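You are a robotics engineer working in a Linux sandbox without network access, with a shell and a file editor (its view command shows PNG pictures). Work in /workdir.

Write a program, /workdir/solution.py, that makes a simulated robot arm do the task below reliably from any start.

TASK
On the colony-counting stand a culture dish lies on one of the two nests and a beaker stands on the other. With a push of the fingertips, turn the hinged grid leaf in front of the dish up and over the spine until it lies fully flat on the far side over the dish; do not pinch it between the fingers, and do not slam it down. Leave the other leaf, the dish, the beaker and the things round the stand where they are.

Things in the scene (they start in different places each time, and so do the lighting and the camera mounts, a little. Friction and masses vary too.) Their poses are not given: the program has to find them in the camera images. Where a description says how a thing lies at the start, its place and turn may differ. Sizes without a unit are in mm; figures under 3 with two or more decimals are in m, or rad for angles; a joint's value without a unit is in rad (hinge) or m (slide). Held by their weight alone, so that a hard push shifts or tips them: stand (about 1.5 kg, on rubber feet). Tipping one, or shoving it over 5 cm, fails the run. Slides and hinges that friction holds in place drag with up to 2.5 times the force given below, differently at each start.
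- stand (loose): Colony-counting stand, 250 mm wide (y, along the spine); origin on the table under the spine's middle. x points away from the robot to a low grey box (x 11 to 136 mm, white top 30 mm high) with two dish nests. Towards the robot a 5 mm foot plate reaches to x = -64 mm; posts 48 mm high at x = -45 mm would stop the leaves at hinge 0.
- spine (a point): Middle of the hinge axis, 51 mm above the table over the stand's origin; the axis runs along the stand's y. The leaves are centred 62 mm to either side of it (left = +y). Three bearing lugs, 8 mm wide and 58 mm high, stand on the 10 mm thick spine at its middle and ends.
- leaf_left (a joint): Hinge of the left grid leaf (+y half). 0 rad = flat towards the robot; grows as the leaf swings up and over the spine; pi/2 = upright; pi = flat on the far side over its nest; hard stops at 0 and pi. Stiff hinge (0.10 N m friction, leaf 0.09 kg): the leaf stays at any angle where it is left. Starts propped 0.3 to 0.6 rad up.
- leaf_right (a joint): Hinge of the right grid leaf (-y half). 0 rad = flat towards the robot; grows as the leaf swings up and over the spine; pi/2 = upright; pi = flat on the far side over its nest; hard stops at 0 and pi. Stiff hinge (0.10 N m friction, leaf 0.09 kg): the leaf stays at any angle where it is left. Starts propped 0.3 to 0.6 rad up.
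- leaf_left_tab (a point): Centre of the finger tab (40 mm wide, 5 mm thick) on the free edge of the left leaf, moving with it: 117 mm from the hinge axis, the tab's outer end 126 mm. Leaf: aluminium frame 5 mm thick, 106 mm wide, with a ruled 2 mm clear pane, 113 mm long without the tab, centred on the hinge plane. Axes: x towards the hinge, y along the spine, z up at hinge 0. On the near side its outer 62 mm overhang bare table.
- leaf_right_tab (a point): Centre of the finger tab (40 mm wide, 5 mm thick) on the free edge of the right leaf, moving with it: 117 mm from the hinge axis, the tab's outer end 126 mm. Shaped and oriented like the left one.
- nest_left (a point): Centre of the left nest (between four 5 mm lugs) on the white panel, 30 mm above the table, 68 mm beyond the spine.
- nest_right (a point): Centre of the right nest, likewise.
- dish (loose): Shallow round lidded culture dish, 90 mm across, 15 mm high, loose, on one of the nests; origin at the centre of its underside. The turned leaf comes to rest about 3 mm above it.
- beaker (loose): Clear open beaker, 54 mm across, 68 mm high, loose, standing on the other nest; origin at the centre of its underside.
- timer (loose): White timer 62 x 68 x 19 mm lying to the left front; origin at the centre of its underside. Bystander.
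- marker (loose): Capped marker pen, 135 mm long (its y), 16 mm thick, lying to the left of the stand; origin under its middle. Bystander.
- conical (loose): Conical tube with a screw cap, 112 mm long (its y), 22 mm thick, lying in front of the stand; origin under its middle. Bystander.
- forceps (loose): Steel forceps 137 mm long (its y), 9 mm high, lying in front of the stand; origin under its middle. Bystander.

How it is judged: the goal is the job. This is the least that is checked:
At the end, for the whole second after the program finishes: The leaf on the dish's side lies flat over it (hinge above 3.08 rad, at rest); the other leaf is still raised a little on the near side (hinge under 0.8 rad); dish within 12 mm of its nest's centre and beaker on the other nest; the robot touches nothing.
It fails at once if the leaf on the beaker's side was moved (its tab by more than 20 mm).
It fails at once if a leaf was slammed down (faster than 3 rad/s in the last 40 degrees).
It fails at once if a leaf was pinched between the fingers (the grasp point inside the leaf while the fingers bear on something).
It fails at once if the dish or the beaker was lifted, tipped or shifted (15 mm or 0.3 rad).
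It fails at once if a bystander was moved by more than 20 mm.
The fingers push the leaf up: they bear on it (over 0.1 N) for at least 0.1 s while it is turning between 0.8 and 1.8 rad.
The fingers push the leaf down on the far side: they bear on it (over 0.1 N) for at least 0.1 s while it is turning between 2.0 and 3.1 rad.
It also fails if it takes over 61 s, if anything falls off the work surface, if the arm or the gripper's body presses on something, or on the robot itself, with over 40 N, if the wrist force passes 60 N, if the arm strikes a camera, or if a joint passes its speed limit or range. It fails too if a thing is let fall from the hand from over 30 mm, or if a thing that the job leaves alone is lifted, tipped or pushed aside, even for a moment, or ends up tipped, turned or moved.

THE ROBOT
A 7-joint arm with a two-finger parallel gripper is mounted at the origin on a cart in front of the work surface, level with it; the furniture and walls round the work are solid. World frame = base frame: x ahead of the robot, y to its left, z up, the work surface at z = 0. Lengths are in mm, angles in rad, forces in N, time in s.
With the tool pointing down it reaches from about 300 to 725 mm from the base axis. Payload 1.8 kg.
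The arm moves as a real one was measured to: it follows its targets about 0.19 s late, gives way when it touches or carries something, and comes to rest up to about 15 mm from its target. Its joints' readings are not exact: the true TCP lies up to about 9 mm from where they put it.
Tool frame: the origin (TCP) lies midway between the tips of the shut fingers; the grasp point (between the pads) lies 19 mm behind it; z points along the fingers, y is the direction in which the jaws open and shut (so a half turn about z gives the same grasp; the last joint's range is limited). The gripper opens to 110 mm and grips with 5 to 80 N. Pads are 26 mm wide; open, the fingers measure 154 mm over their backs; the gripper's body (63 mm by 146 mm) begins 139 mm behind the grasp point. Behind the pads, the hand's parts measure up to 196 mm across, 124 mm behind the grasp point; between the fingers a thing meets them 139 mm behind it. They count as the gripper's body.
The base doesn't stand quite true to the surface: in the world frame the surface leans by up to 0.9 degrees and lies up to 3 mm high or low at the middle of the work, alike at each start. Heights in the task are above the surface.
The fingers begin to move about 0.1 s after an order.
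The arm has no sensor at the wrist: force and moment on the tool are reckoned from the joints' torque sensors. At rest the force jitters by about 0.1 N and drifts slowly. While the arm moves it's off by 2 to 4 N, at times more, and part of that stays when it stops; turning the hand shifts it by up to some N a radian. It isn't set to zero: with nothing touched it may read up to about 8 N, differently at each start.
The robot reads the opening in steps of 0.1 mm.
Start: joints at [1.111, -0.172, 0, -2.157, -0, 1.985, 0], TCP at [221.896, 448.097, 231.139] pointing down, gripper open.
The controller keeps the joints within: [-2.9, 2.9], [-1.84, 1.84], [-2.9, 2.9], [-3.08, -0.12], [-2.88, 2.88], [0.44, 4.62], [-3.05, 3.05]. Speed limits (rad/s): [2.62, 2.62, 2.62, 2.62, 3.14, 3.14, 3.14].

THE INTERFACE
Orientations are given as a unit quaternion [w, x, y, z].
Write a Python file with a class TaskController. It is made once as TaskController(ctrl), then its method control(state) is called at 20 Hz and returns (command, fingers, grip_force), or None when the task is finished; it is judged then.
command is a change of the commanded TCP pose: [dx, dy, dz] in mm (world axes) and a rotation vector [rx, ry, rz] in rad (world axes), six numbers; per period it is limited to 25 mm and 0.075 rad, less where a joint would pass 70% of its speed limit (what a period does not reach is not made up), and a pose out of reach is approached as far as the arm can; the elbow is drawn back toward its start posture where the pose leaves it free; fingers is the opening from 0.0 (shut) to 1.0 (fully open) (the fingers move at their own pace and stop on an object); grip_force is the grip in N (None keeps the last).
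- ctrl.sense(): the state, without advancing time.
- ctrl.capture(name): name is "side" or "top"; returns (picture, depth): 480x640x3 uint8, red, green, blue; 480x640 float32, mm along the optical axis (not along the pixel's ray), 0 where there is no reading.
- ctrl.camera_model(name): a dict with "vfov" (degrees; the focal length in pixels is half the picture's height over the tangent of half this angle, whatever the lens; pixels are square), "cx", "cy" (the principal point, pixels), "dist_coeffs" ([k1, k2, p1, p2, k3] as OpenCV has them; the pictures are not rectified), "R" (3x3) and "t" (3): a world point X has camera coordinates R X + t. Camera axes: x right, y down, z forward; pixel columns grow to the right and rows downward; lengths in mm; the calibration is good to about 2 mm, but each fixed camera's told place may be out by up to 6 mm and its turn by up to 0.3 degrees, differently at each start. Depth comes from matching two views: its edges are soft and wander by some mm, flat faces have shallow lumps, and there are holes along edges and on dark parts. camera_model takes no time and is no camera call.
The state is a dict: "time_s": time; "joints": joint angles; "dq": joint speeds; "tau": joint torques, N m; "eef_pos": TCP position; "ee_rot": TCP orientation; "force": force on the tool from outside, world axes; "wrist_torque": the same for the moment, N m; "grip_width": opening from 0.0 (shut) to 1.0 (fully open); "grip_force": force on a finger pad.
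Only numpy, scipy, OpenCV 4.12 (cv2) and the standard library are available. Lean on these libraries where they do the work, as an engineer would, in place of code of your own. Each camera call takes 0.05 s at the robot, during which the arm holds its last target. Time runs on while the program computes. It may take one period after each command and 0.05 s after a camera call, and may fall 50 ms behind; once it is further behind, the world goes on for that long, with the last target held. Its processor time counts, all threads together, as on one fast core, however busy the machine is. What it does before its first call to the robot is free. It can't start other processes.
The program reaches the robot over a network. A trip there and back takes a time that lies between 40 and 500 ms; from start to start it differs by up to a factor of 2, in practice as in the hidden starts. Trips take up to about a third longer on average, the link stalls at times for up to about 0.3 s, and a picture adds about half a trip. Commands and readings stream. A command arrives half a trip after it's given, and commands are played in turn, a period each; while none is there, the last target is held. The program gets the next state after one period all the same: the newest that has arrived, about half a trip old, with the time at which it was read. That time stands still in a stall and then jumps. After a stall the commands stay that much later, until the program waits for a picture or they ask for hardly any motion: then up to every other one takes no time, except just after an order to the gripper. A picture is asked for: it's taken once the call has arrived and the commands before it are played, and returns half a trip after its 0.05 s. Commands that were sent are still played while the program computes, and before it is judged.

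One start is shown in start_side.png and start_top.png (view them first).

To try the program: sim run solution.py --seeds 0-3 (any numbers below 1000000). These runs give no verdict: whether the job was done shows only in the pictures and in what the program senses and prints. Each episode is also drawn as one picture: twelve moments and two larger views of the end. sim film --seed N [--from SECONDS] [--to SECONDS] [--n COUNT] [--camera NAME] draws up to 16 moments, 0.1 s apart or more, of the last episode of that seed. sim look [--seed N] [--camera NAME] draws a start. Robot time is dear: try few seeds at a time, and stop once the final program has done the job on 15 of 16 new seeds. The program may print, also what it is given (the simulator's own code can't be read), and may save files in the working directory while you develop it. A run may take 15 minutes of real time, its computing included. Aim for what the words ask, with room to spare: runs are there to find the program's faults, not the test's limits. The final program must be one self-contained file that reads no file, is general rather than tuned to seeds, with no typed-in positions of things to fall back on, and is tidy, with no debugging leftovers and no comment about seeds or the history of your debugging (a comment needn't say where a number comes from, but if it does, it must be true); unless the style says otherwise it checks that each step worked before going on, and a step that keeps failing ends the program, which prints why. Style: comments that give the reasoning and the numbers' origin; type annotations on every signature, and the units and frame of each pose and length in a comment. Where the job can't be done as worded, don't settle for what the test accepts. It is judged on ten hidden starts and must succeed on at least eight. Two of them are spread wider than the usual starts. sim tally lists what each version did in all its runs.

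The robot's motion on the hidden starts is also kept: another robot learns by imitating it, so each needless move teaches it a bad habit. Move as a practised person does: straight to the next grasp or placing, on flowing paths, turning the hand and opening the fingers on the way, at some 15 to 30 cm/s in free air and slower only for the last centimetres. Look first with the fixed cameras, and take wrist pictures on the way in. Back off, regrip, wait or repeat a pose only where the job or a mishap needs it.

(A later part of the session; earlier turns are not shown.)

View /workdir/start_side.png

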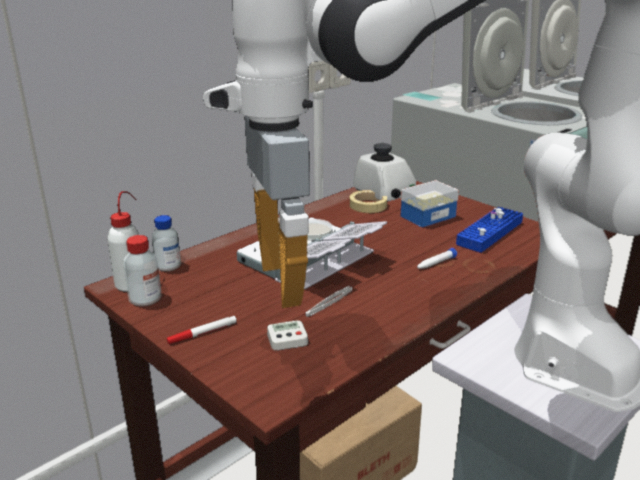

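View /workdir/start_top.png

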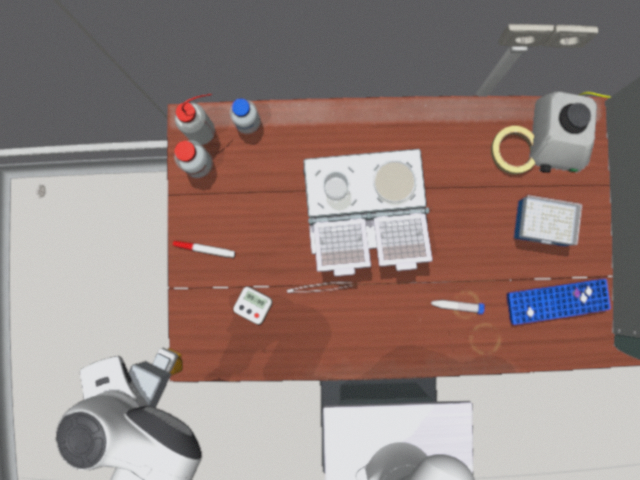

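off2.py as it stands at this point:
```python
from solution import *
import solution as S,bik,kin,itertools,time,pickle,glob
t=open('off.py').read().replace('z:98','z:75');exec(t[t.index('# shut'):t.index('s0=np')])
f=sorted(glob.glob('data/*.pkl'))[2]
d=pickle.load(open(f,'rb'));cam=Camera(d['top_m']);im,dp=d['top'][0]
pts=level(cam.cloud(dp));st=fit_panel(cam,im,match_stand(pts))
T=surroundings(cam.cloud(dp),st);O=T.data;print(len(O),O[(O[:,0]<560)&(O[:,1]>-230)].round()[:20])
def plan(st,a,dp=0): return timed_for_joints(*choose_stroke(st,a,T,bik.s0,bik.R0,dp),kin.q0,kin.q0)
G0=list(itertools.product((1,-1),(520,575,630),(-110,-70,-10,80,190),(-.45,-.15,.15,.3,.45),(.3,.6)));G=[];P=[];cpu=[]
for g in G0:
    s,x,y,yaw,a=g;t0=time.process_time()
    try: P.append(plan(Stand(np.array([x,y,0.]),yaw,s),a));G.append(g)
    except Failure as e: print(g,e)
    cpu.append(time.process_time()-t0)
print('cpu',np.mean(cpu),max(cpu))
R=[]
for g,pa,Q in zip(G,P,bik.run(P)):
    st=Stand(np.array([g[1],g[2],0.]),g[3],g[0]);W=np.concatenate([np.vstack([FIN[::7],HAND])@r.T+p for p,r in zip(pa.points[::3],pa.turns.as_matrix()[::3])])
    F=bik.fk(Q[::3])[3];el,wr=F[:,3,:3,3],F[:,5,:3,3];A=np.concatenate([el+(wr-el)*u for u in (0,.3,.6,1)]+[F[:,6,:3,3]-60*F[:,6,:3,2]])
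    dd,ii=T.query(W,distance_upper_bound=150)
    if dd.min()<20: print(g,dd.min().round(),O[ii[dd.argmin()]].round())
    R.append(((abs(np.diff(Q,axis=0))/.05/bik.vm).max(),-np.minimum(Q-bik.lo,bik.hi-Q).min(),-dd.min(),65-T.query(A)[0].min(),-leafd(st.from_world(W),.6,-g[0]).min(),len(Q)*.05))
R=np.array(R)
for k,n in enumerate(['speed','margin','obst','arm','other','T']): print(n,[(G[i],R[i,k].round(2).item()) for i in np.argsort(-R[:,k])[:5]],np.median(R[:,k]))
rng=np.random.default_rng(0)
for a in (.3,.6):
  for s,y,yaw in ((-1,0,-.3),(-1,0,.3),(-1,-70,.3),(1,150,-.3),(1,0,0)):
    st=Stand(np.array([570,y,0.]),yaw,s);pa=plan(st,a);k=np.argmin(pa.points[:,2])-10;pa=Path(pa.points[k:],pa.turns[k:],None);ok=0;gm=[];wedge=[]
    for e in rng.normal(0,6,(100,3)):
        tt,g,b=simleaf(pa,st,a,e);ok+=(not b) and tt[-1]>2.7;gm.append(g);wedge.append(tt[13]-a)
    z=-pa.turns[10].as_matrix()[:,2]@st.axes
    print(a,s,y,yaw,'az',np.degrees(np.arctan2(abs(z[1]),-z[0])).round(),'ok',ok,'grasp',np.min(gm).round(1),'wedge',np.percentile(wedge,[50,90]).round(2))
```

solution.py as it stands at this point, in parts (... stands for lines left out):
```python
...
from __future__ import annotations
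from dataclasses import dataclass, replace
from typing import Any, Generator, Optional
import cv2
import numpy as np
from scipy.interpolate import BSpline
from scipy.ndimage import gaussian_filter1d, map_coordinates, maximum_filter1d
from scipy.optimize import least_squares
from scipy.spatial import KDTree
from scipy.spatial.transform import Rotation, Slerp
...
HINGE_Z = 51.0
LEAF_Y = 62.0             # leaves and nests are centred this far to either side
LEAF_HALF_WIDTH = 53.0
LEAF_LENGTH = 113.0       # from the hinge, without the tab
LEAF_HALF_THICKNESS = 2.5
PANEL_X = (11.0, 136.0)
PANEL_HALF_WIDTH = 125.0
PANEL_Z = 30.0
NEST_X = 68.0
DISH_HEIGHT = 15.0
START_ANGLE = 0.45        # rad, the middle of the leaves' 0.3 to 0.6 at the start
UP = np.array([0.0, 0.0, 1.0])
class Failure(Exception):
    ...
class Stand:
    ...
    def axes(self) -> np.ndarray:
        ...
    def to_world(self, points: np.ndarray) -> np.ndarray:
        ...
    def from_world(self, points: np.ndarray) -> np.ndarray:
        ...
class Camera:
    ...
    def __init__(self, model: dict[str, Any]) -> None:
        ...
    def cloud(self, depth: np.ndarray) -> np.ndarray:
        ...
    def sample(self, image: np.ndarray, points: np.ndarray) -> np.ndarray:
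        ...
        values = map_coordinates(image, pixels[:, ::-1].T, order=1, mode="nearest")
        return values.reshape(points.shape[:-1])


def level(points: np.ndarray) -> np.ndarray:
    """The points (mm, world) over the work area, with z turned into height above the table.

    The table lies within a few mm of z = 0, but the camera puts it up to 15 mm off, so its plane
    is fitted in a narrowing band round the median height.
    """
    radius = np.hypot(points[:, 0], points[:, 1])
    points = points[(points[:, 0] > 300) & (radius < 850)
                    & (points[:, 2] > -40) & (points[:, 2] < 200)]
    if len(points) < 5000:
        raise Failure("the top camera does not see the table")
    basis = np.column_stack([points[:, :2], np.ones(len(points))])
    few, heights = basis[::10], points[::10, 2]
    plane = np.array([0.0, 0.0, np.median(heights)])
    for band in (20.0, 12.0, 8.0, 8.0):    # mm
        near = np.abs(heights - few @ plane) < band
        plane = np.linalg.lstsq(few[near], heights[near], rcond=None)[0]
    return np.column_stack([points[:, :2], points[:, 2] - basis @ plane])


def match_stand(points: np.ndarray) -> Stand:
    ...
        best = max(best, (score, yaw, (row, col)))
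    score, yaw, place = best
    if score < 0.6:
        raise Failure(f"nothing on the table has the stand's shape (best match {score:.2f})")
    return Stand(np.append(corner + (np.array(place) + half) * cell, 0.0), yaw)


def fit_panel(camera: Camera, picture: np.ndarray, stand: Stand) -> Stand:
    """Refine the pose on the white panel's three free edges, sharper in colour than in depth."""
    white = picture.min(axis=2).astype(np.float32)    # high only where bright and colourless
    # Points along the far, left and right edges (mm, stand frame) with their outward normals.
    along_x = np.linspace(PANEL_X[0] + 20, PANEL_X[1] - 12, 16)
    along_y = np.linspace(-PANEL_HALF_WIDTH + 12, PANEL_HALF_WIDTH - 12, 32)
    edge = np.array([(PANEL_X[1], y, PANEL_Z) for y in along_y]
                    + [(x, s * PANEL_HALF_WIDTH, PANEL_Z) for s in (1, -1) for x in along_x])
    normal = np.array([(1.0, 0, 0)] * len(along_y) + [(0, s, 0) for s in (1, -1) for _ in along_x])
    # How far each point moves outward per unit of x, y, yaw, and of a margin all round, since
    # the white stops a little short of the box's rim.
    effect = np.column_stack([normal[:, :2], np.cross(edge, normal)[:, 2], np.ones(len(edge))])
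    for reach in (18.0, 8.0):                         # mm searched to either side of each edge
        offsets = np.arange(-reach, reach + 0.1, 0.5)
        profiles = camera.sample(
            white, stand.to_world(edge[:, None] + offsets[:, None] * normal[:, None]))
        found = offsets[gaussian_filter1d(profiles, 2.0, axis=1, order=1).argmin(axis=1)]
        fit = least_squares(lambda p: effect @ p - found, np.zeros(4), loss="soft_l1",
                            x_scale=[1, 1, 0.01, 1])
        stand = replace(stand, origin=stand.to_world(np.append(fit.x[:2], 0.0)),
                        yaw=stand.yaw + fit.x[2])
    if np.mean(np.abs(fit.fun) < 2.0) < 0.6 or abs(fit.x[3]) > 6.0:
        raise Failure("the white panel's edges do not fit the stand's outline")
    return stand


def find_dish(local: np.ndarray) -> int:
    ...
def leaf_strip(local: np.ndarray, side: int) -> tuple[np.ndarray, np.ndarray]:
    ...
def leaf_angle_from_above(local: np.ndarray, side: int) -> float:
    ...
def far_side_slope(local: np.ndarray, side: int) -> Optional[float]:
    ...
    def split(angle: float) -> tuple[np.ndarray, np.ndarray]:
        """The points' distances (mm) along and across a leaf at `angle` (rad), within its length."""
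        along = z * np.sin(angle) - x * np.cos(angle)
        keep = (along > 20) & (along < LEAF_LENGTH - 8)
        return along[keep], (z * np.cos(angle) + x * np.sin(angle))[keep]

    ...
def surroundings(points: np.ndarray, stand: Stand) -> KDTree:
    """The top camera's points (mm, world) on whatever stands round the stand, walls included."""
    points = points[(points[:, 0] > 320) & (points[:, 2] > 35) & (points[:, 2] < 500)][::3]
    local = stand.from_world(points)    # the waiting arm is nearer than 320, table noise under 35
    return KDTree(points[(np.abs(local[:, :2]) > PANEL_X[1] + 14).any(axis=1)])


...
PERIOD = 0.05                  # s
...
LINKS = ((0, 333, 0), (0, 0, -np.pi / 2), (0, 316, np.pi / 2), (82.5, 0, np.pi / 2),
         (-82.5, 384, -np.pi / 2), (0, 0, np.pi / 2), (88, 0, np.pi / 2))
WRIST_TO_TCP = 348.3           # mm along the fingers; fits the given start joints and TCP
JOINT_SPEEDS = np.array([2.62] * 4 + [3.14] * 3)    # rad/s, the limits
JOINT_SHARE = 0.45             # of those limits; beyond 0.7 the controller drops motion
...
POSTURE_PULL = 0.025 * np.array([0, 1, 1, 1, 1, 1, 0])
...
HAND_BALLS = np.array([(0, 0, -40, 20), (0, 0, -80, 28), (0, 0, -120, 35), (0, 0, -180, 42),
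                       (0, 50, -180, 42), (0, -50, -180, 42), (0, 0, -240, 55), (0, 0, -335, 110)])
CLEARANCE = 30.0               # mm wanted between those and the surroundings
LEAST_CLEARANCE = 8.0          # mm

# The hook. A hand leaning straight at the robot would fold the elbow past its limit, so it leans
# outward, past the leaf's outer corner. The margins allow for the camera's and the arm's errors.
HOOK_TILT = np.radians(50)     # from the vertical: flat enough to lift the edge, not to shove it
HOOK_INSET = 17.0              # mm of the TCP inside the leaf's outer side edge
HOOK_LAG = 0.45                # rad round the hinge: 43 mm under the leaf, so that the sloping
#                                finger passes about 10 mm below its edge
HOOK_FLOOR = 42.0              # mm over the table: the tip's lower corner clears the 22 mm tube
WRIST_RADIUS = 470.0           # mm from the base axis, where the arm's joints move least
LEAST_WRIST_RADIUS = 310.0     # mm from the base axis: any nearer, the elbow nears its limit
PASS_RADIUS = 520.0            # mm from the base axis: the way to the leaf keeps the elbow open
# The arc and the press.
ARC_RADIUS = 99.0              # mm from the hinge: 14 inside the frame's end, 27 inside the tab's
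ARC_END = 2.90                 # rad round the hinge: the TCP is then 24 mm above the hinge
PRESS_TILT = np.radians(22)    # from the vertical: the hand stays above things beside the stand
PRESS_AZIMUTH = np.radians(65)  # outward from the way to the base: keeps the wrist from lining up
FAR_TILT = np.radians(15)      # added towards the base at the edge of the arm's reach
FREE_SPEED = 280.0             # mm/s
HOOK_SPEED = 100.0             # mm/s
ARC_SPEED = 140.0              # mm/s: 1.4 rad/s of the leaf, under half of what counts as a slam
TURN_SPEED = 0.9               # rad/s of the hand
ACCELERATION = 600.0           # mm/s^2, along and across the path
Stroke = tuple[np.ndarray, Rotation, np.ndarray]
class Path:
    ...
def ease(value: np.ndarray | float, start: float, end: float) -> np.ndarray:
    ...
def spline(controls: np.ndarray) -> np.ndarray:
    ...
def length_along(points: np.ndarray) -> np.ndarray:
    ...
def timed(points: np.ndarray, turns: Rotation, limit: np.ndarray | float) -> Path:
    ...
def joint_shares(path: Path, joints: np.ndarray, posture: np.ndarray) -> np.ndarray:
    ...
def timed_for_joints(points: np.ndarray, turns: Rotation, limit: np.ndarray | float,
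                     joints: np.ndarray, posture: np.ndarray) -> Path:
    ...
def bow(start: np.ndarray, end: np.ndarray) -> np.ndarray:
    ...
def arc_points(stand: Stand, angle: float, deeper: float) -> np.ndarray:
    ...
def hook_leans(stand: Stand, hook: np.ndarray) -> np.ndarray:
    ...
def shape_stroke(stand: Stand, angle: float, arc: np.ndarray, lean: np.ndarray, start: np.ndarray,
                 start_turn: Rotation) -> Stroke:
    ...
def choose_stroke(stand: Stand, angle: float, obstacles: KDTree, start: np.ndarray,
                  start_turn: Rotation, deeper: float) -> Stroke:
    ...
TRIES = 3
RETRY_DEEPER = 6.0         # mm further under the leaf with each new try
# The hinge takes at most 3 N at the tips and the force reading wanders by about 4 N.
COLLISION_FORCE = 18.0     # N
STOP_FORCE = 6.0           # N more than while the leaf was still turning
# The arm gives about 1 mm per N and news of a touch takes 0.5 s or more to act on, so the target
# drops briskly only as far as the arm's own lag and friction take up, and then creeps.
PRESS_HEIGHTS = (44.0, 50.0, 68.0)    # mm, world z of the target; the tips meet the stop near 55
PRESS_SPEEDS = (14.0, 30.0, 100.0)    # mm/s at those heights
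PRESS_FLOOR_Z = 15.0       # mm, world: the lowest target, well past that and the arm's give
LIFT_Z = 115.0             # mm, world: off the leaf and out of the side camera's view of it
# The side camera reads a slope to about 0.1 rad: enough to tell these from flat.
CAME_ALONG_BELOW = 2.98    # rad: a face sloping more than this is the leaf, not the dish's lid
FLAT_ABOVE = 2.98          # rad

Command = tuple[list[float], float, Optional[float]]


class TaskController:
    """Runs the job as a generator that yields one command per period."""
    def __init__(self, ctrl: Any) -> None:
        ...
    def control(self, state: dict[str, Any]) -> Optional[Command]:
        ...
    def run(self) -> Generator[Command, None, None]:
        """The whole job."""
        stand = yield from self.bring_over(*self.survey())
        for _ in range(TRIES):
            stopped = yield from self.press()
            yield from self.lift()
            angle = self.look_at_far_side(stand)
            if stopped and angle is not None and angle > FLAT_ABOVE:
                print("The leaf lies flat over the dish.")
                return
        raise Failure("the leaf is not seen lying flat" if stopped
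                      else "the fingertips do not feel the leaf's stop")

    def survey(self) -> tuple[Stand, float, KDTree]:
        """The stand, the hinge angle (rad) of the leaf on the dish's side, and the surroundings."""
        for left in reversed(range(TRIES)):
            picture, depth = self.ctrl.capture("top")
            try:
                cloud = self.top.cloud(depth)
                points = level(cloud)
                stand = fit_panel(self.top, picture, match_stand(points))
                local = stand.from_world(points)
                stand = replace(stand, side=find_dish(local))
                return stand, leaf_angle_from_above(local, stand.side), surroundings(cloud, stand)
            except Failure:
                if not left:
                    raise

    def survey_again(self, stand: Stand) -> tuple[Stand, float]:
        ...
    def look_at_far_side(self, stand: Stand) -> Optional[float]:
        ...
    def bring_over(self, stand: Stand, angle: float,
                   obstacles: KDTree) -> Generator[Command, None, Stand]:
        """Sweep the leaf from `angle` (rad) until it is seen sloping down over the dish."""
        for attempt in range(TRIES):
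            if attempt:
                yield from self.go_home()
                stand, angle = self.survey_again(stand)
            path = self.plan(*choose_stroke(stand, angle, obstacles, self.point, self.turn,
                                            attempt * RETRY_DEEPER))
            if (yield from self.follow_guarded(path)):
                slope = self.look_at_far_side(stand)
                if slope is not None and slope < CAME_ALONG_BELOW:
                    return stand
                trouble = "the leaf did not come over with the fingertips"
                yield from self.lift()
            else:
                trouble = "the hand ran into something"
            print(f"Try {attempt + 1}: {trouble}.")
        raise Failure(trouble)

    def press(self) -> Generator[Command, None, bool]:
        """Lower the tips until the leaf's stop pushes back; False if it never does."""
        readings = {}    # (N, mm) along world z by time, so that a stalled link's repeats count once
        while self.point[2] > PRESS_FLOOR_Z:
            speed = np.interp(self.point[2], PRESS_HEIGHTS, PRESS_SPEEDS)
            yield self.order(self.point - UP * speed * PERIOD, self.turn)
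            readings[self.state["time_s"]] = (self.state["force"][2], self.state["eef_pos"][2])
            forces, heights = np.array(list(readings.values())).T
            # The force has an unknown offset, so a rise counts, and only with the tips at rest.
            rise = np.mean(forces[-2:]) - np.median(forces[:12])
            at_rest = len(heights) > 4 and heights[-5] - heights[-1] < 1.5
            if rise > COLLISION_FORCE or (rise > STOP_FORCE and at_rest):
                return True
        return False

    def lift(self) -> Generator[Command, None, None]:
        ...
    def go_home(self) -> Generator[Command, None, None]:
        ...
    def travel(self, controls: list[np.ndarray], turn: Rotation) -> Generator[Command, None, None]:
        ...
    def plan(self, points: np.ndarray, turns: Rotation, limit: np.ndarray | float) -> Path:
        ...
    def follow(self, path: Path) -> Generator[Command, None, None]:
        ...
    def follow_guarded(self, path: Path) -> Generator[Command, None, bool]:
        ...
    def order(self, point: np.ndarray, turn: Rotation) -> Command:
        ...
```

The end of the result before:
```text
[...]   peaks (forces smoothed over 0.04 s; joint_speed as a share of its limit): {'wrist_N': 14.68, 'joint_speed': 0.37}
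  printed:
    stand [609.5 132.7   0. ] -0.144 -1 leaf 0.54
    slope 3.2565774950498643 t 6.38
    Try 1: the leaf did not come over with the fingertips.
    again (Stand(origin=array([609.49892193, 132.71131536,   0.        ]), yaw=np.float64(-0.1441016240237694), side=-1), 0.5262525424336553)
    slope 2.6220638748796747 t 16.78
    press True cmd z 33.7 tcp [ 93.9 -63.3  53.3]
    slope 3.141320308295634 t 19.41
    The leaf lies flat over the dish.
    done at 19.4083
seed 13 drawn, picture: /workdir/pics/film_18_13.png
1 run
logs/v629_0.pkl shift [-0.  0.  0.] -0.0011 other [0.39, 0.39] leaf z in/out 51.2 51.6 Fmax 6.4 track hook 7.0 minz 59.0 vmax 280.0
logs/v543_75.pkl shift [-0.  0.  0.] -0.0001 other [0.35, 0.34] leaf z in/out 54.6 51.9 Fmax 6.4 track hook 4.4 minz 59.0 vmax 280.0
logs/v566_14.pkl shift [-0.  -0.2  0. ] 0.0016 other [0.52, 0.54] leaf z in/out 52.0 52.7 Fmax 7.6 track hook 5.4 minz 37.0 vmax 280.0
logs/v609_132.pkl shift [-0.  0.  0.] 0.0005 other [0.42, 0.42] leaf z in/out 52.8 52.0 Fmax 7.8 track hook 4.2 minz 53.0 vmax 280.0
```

```bash
cd /workdir; python3 - <<'E'
s=open('solution.py').read()
def rep(a,b):
    global s
    assert s.count(a)==1,a
    s=s.replace(a,b)
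rep('''    """Refine the pose on the white panel's three free edges, sharper in colour than in depth."""
''','''    """Refine a pose on the white panel's three free edges, sharper in colour than in depth.

    If they do not fit, the pose is kept: the hook's margins cover the relief match's 5 mm steps.
    """
''')
rep('''def fit_panel(camera: Camera, picture: np.ndarray, stand: Stand)''','''def fit_panel(camera: Camera, picture: np.ndarray, rough: Stand)''')
rep("    for reach in (18.0, 8.0):","    stand = rough\n    for reach in (18.0, 8.0):")
rep('''    if np.mean(np.abs(fit.fun) < 2.0) < 0.6 or abs(fit.x[3]) > 6.0:
        raise Failure("the white panel's edges do not fit the stand's outline")
    return stand
''','''    fits = np.mean(np.abs(fit.fun) < 2.0) > 0.6 and abs(fit.x[3]) < 6.0    # mm
    return stand if fits else rough
''')
rep("but the camera puts it up to 15 mm off, so its plane\n    is fitted","but the camera can put it over 10 mm off, so its\n    plane is fitted")
a=s.index("# The side camera reads");b=s.index("Command = ")
s=s[:a]+'''# The side camera reads a slope to about 0.1 rad. That tells a leaf on its way down from the dish's
# lid or a flat leaf; that the leaf is right on its stop is known by feel.
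LOOKS_FLAT = 2.98          # rad

'''+s[b:]
s=s.replace("CAME_ALONG_BELOW","LOOKS_FLAT").replace("FLAT_ABOVE","LOOKS_FLAT")
rep('''HOOK_LAG = 0.45                # rad round the hinge: 43 mm under the leaf, so that the sloping
#                                finger passes about 10 mm below its edge
''','''HOOK_LAG = 0.45                # rad behind the leaf: the sloping finger clears its edge by 10 mm
''')
rep('''    points = points[(points[:, 0] > 320) & (points[:, 2] > 35) & (points[:, 2] < 500)][::3]
    local = stand.from_world(points)    # the waiting arm is nearer than 320, table noise under 35
''','''    # Leaves out the waiting arm, and the table with the flat things on it.
    points = points[(points[:, 0] > 320) & (points[:, 2] > 35) & (points[:, 2] < 500)][::3]
    local = stand.from_world(points)
''')
rep('''"""The points' distances (mm) along and across a leaf at `angle` (rad), within its length."""''','''"""Distances (mm) along and across a leaf at `angle` (rad) of the points beside it."""''')
rep('''"""The stand, the hinge angle (rad) of the leaf on the dish's side, and the surroundings."""''','''"""The stand, the hinge angle (rad) of the dish's leaf, and the surroundings."""''')
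rep("readings = {}    # (N, mm) along world z by time, so that a stalled link's repeats count once","readings = {}    # (N, mm) along world z, by time: a stalled link's repeats count once")
rep("PRESS_FLOOR_Z = 15.0       # mm, world: the lowest target, well past that and the arm's give","PRESS_FLOOR_Z = 15.0       # mm, world: the lowest target, past the stop and the arm's give")
open('solution.py','w').write(s)
E
awk 'length>100{print FILENAME": "FNR}' solution.py
sed -i 's/(520,575,630),(-110,-70,-10,80,190),(-.45,-.15,.15,.3,.45)/(515,640,660),(-80,-10,80,160,200),(-.42,-.15,.15,.42)/' off2.py; OMP_NUM_THREADS=1 python3 off2.py | grep -v " az "
python3 - <<'E'
import sys; sys.path.insert(0,'/workdir')
from solution import *
import pickle,glob
for f in sorted(glob.glob('/workdir/data/*.pkl')):
    d=pickle.load(open(f,'rb'));c=Camera(d['top_m']);P=c.cloud(d['top'][0][1]);m=(abs(P[:,0]-520)<200)&(abs(P[:,1])<300)&(P[:,2]<20);print(np.median(P[m,2]).round(1),end=' ')
E
```

```text
21885 []
cpu 0.03364644500833332 0.4141538899999997
(1, 660, 200, 0.15, 0.3) 7.0 [746. 291.  67.]
(1, 660, 200, 0.15, 0.6) 10.0 [757. 287.  86.]
(1, 660, 200, 0.42, 0.3) 16.0 [748. 291.  81.]
(1, 660, 200, 0.42, 0.6) 15.0 [748. 291.  81.]
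speed [((-1, 640, -80, 0.42, 0.3), 0.45), ((-1, 660, -80, 0.42, 0.3), 0.45), ((-1, 515, 160, 0.15, 0.3), 0.45), ((-1, 515, -80, 0.15, 0.6), 0.44), ((-1, 515, -80, 0.15, 0.3), 0.44)] 0.3614586010728613
margin [((-1, 640, -80, 0.42, 0.3), -0.05), ((-1, 660, -80, 0.42, 0.3), -0.08), ((-1, 640, -80, 0.15, 0.3), -0.08), ((-1, 640, -80, 0.42, 0.6), -0.09), ((-1, 660, -80, 0.15, 0.3), -0.1)] -0.4449968950548524
obst [((1, 660, 200, 0.15, 0.3), -7.02), ((1, 660, 200, 0.15, 0.6), -9.75), ((1, 660, 200, 0.42, 0.6), -15.17), ((1, 660, 200, 0.42, 0.3), -16.43), ((-1, 640, -10, 0.42, 0.3), -20.24)] -57.784288388602086
arm [((-1, 515, -10, -0.15, 0.3), -90.56), ((-1, 515, -10, 0.42, 0.3), -98.75), ((-1, 640, -80, -0.42, 0.3), -101.2), ((-1, 515, -10, 0.15, 0.3), -103.84), ((-1, 515, 80, 0.42, 0.3), -109.39)] -154.81767353905474
other [((-1, 640, -80, 0.42, 0.3), -67.3), ((-1, 660, -80, 0.42, 0.3), -67.35), ((-1, 515, -80, 0.15, 0.3), -77.5), ((-1, 515, -80, 0.42, 0.3), -77.57), ((-1, 515, -80, -0.15, 0.3), -78.37)] -98.6132516630321
T [((-1, 660, -80, 0.42, 0.3), 6.7), ((-1, 640, -80, 0.42, 0.3), 6.7), ((-1, 515, -80, 0.42, 0.3), 6.6), ((-1, 515, -10, -0.42, 0.3), 6.55), ((-1, 515, -80, 0.15, 0.3), 6.5)] 5.45
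-6.6 1.1 -2.4 -0.3 -13.2 -1.4
```

```bash
cd /workdir; sim run solution.py --seeds 100-115 --film 2>&1 | grep -v "printed:"
```

```text
seed 100: ran (10.68 s, 0.16 s of it while the program computed)
  peaks (forces smoothed over 0.04 s; joint_speed as a share of its limit): {'wrist_N': 13.1, 'joint_speed': 0.31}
    The leaf lies flat over the dish.
seed 101: ran (10.8 s, 0.16 s of it while the program computed)
  peaks (forces smoothed over 0.04 s; joint_speed as a share of its limit): {'wrist_N': 12.0, 'joint_speed': 0.41}
    The leaf lies flat over the dish.
seed 102: ran (10.76 s, 0.16 s of it while the program computed)
  peaks (forces smoothed over 0.04 s; joint_speed as a share of its limit): {'wrist_N': 12.7, 'joint_speed': 0.37}
    The leaf lies flat over the dish.
seed 103: ran (9.24 s, 0.17 s of it while the program computed)
  peaks (forces smoothed over 0.04 s; joint_speed as a share of its limit): {'wrist_N': 11.43, 'joint_speed': 0.26}
    The leaf lies flat over the dish.
seed 104: ran (9.94 s, 0.11 s of it while the program computed)
  peaks (forces smoothed over 0.04 s; joint_speed as a share of its limit): {'wrist_N': 11.08, 'joint_speed': 0.42}
    The leaf lies flat over the dish.
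seed 105: ran (10.72 s, 0.12 s of it while the program computed)
  peaks (forces smoothed over 0.04 s; joint_speed as a share of its limit): {'wrist_N': 13.08, 'joint_speed': 0.35}
    The leaf lies flat over the dish.
seed 106: ran (9.47 s, 0.11 s of it while the program computed)
  peaks (forces smoothed over 0.04 s; joint_speed as a share of its limit): {'wrist_N': 8.58, 'joint_speed': 0.27}
    The leaf lies flat over the dish.
seed 107: ran (10.62 s, 0.14 s of it while the program computed)
  peaks (forces smoothed over 0.04 s; joint_speed as a share of its limit): {'wrist_N': 12.27, 'joint_speed': 0.4}
    The leaf lies flat over the dish.
seed 108: ran (9.73 s, 0.11 s of it while the program computed)
  peaks (forces smoothed over 0.04 s; joint_speed as a share of its limit): {'wrist_N': 13.03, 'joint_speed': 0.42}
    The leaf lies flat over the dish.
seed 109: ran (9.97 s, 0.13 s of it while the program computed)
  peaks (forces smoothed over 0.04 s; joint_speed as a share of its limit): {'wrist_N': 9.25, 'joint_speed': 0.31}
    The leaf lies flat over the dish.
seed 110: ran (9.58 s, 0.15 s of it while the program computed)
  peaks (forces smoothed over 0.04 s; joint_speed as a share of its limit): {'wrist_N': 10.74, 'joint_speed': 0.26}
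    The leaf lies flat over the dish.
seed 111: ran (9.4 s, 0.16 s of it while the program computed)
  peaks (forces smoothed over 0.04 s; joint_speed as a share of its limit): {'wrist_N': 11.81, 'joint_speed': 0.27}
    The leaf lies flat over the dish.
seed 112: ran (9.88 s, 0.14 s of it while the program computed)
  peaks (forces smoothed over 0.04 s; joint_speed as a share of its limit): {'wrist_N': 10.06, 'joint_speed': 0.31}
    The leaf lies flat over the dish.
seed 113: ran (10.56 s, 0.13 s of it while the program computed)
  peaks (forces smoothed over 0.04 s; joint_speed as a share of its limit): {'wrist_N': 15.2, 'joint_speed': 0.43}
    The leaf lies flat over the dish.
seed 114: ran (9.72 s, 0.12 s of it while the program computed)
  peaks (forces smoothed over 0.04 s; joint_speed as a share of its limit): {'wrist_N': 11.46, 'joint_speed': 0.27}
    The leaf lies flat over the dish.
seed 115: ran (11.07 s, 0.13 s of it while the program computed)
  peaks (forces smoothed over 0.04 s; joint_speed as a share of its limit): {'wrist_N': 15.17, 'joint_speed': 0.42}
    The leaf lies flat over the dish.
seed 100 drawn, picture: /workdir/pics/film_34_100.png
seed 101 drawn, picture: /workdir/pics/film_34_101.png
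seed 102 drawn, picture: /workdir/pics/film_34_102.png
seed 103 drawn, picture: /workdir/pics/film_34_103.png
seed 104 drawn, picture: /workdir/pics/film_34_104.png
seed 105 drawn, picture: /workdir/pics/film_34_105.png
seed 106 drawn, picture: /workdir/pics/film_34_106.png
seed 107 drawn, picture: /workdir/pics/film_34_107.png
seed 108 drawn, picture: /workdir/pics/film_34_108.png
seed 109 drawn, picture: /workdir/pics/film_34_109.png
seed 110 drawn, picture: /workdir/pics/film_34_110.png
seed 111 drawn, picture: /workdir/pics/film_34_111.png
seed 112 drawn, picture: /workdir/pics/film_34_112.png
seed 113 drawn, picture: /workdir/pics/film_34_113.png
seed 114 drawn, picture: /workdir/pics/film_34_114.png
seed 115 drawn, picture: /workdir/pics/film_34_115.png
16 run
```

```bash
cd /workdir; python3 - <<'E'
import cv2,numpy as np
T=[]
for s in range(100,116):
    im=cv2.imread(f'pics/film_34_{s}.png');c=cv2.resize(im[800:1030,700:1060],None,fx=1.25,fy=1.25,interpolation=cv2.INTER_CUBIC)
    cv2.putText(c,str(s),(5,20),0,.7,(0,255,255),2);T.append(c)
cv2.imwrite('a.png',np.vstack([np.hstack(T[i:i+4]) for i in range(0,16,4)]))
E
sim tally; sed -n '/^# -* acting/,$p' solution.py
```

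View /workdir/a.png

```text
version 1, grab.py: 6 runs, on seeds 0-5; peak wrist force 0 N, highest fall 0 mm, largest shift of a thing to be left alone 0 mm
version 2, dev.py: 2 runs, on seeds 1,5; peak wrist force 16 N, highest fall 0 mm, largest shift of a thing to be left alone 0 mm
version 3, dev.py: 6 runs, on seeds 10-15; peak wrist force 13 N, highest fall 0 mm, largest shift of a thing to be left alone 0 mm
version 4, dev.py: 2 runs, on seeds 11-12; peak wrist force 14 N, highest fall 0 mm, largest shift of a thing to be left alone 0 mm
version 5, dev.py: 1 runs, on seeds 1; peak wrist force 14 N, highest fall 0 mm, largest shift of a thing to be left alone 0 mm
version 6, dev.py: 1 runs, on seeds 13; peak wrist force 15 N, highest fall 0 mm, largest shift of a thing to be left alone 0 mm
version 7, solution.py as it stands: 16 runs, on seeds 100-115; peak wrist force 15 N, highest fall 0 mm, largest shift of a thing to be left alone 0 mm
# ---------------------------------------------------------------------------------- acting

TRIES = 3
RETRY_DEEPER = 6.0         # mm further under the leaf with each new try
# The hinge takes at most 3 N at the tips and the force reading wanders by about 4 N.
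COLLISION_FORCE = 18.0     # N
STOP_FORCE = 6.0           # N more than while the leaf was still turning
# The arm gives about 1 mm per N and news of a touch takes 0.5 s or more to act on, so the target
# drops briskly only as far as the arm's own lag and friction take up, and then creeps.
PRESS_HEIGHTS = (44.0, 50.0, 68.0)    # mm, world z of the target; the tips meet the stop near 55
PRESS_SPEEDS = (14.0, 30.0, 100.0)    # mm/s at those heights
PRESS_FLOOR_Z = 15.0       # mm, world: the lowest target, past the stop and the arm's give
LIFT_Z = 115.0             # mm, world: off the leaf and out of the side camera's view of it
# The side camera reads a slope to about 0.1 rad. That tells a leaf on its way down from the dish's
# lid or a flat leaf; that the leaf is right on its stop is known by feel.
LOOKS_FLAT = 2.98          # rad

Command = tuple[list[float], float, Optional[float]]


class TaskController:
    """Runs the job as a generator that yields one command per period."""

    def __init__(self, ctrl: Any) -> None:
        self.ctrl = ctrl
        self.top = Camera(ctrl.camera_model("top"))
        self.side = Camera(ctrl.camera_model("side"))
        self.state = ctrl.sense()
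        self.posture = np.array(self.state["joints"], float)    # rad
        # The commanded TCP pose (mm, world). The start pose leaves the top camera's view free.
        self.point = self.home = np.array(self.state["eef_pos"], float)
        self.turn = self.home_turn = Rotation.from_quat(self.state["ee_rot"], scalar_first=True)
        self.steps = self.run()

    def control(self, state: dict[str, Any]) -> Optional[Command]:
        """The next command, or None when the job is done or given up."""
        self.state = state
        try:
            return next(self.steps, None)
        except Failure as failure:
            print(f"Giving up: {failure}.")
            return None

    def run(self) -> Generator[Command, None, None]:
        """The whole job."""
        stand = yield from self.bring_over(*self.survey())
        for _ in range(TRIES):
            stopped = yield from self.press()
            yield from self.lift()
            angle = self.look_at_far_side(stand)
            if stopped and angle is not None and angle > LOOKS_FLAT:
                print("The leaf lies flat over the dish.")
                return
        raise Failure("the leaf is not seen lying flat" if stopped
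                      else "the fingertips do not feel the leaf's stop")

    def survey(self) -> tuple[Stand, float, KDTree]:
        """The stand, the hinge angle (rad) of the dish's leaf, and the surroundings."""
        for left in reversed(range(TRIES)):
            picture, depth = self.ctrl.capture("top")
            try:
                cloud = self.top.cloud(depth)
                points = level(cloud)
                stand = fit_panel(self.top, picture, match_stand(points))
                local = stand.from_world(points)
                stand = replace(stand, side=find_dish(local))
                return stand, leaf_angle_from_above(local, stand.side), surroundings(cloud, stand)
            except Failure:
                if not left:
                    raise

    def survey_again(self, stand: Stand) -> tuple[Stand, float]:
        """The stand and the hinge angle (rad) after a mishap, when the leaf may hide the dish."""
        picture, depth = self.ctrl.capture("top")
        points = level(self.top.cloud(depth))
        angle = leaf_angle_from_above(stand.from_world(points), stand.side)
        if angle < np.pi / 2:    # the panel's edges are in view, and the stand may have shifted
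            stand = fit_panel(self.top, picture, stand)
        return stand, angle

    def look_at_far_side(self, stand: Stand) -> Optional[float]:
        """The slope, as a hinge angle (rad), of what the side camera sees over the dish's nest."""
        depth = self.ctrl.capture("side")[1]
        return far_side_slope(stand.from_world(self.side.cloud(depth)), stand.side)

    def bring_over(self, stand: Stand, angle: float,
                   obstacles: KDTree) -> Generator[Command, None, Stand]:
        """Sweep the leaf from `angle` (rad) until it is seen sloping down over the dish."""
        for attempt in range(TRIES):
            if attempt:
                yield from self.go_home()
                stand, angle = self.survey_again(stand)
            path = self.plan(*choose_stroke(stand, angle, obstacles, self.point, self.turn,
                                            attempt * RETRY_DEEPER))
            if (yield from self.follow_guarded(path)):
                slope = self.look_at_far_side(stand)
                if slope is not None and slope < LOOKS_FLAT:
                    return stand
                trouble = "the leaf did not come over with the fingertips"
                yield from self.lift()
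            else:
                trouble = "the hand ran into something"
            print(f"Try {attempt + 1}: {trouble}.")
        raise Failure(trouble)

    def press(self) -> Generator[Command, None, bool]:
        """Lower the tips until the leaf's stop pushes back; False if it never does."""
        readings = {}    # (N, mm) along world z, by time: a stalled link's repeats count once
        while self.point[2] > PRESS_FLOOR_Z:
            speed = np.interp(self.point[2], PRESS_HEIGHTS, PRESS_SPEEDS)
            yield self.order(self.point - UP * speed * PERIOD, self.turn)
            readings[self.state["time_s"]] = (self.state["force"][2], self.state["eef_pos"][2])
            forces, heights = np.array(list(readings.values())).T
            # The force has an unknown offset, so a rise counts, and only with the tips at rest.
            rise = np.mean(forces[-2:]) - np.median(forces[:12])
            at_rest = len(heights) > 4 and heights[-5] - heights[-1] < 1.5
            if rise > COLLISION_FORCE or (rise > STOP_FORCE and at_rest):
                return True
        return False

    def lift(self) -> Generator[Command, None, None]:
        """Rise straight up, clear of the leaf."""
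        yield from self.travel([np.append(self.point[:2], LIFT_Z)], self.turn)

    def go_home(self) -> Generator[Command, None, None]:
        """Return to the start pose, passing well above an upright leaf (177 mm)."""
        if np.linalg.norm(self.point - self.home) > 1:
            above = np.append(self.point[:2], 300.0)
            yield from self.travel([above, bow(above, self.home), self.home], self.home_turn)
        for _ in range(8):    # the arm is 0.2 s or more behind its target
            yield self.order(self.point, self.turn)

    def travel(self, controls: list[np.ndarray], turn: Rotation) -> Generator[Command, None, None]:
        """Move through free air by way of control points (mm, world), ending at `turn`."""
        points = spline(np.array([self.point, *controls]))
        along = length_along(points)
        turns = Slerp([0, 1], Rotation.concatenate([self.turn, turn]))(ease(along, 0, along[-1]))
        yield from self.follow(self.plan(points, turns, FREE_SPEED))

    def plan(self, points: np.ndarray, turns: Rotation, limit: np.ndarray | float) -> Path:
        """Time poses (mm, world) that begin where the arm is, no faster than `limit` (mm/s)."""
        return timed_for_joints(points, turns, limit, np.array(self.state["joints"], float),
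                                self.posture)

    def follow(self, path: Path) -> Generator[Command, None, None]:
        """Send a path."""
        for point, turn in zip(path.points, path.turns):
            yield self.order(point, turn)

    def follow_guarded(self, path: Path) -> Generator[Command, None, bool]:
        """Send a path; on a collision, back out along it and return False."""
        unloaded = np.array(self.state["force"])    # N, world
        for sent, command in enumerate(self.follow(path)):
            yield command
            if np.linalg.norm(self.state["force"] - unloaded) > COLLISION_FORCE:
                for k in reversed(range(sent)):
                    yield self.order(path.points[k], path.turns[k])
                return False
        return True

    def order(self, point: np.ndarray, turn: Rotation) -> Command:
        """The command that moves the target to a pose (mm, world), with the fingers shut."""
        change = [*(point - self.point), *(turn * self.turn.inv()).as_rotvec()]
        self.point, self.turn = point, turn
        return change, 0.0, None
```

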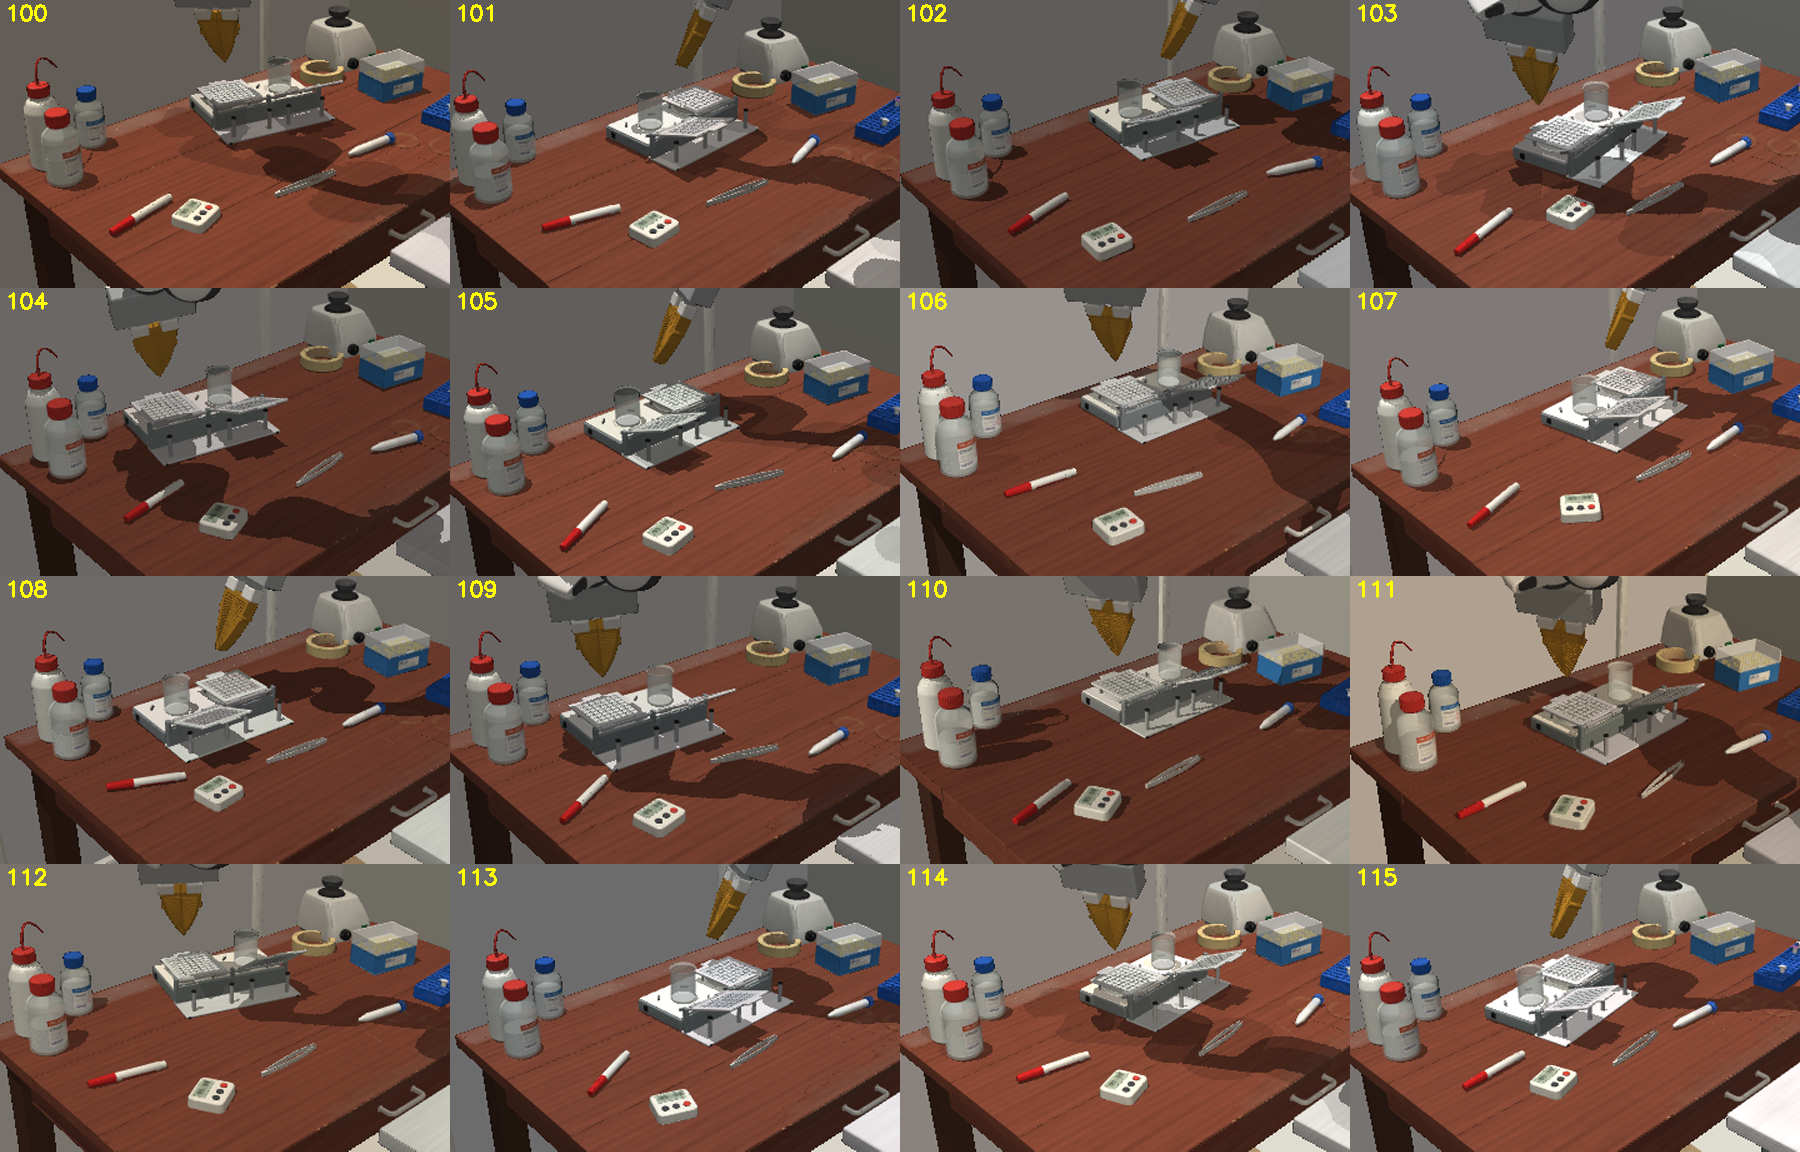

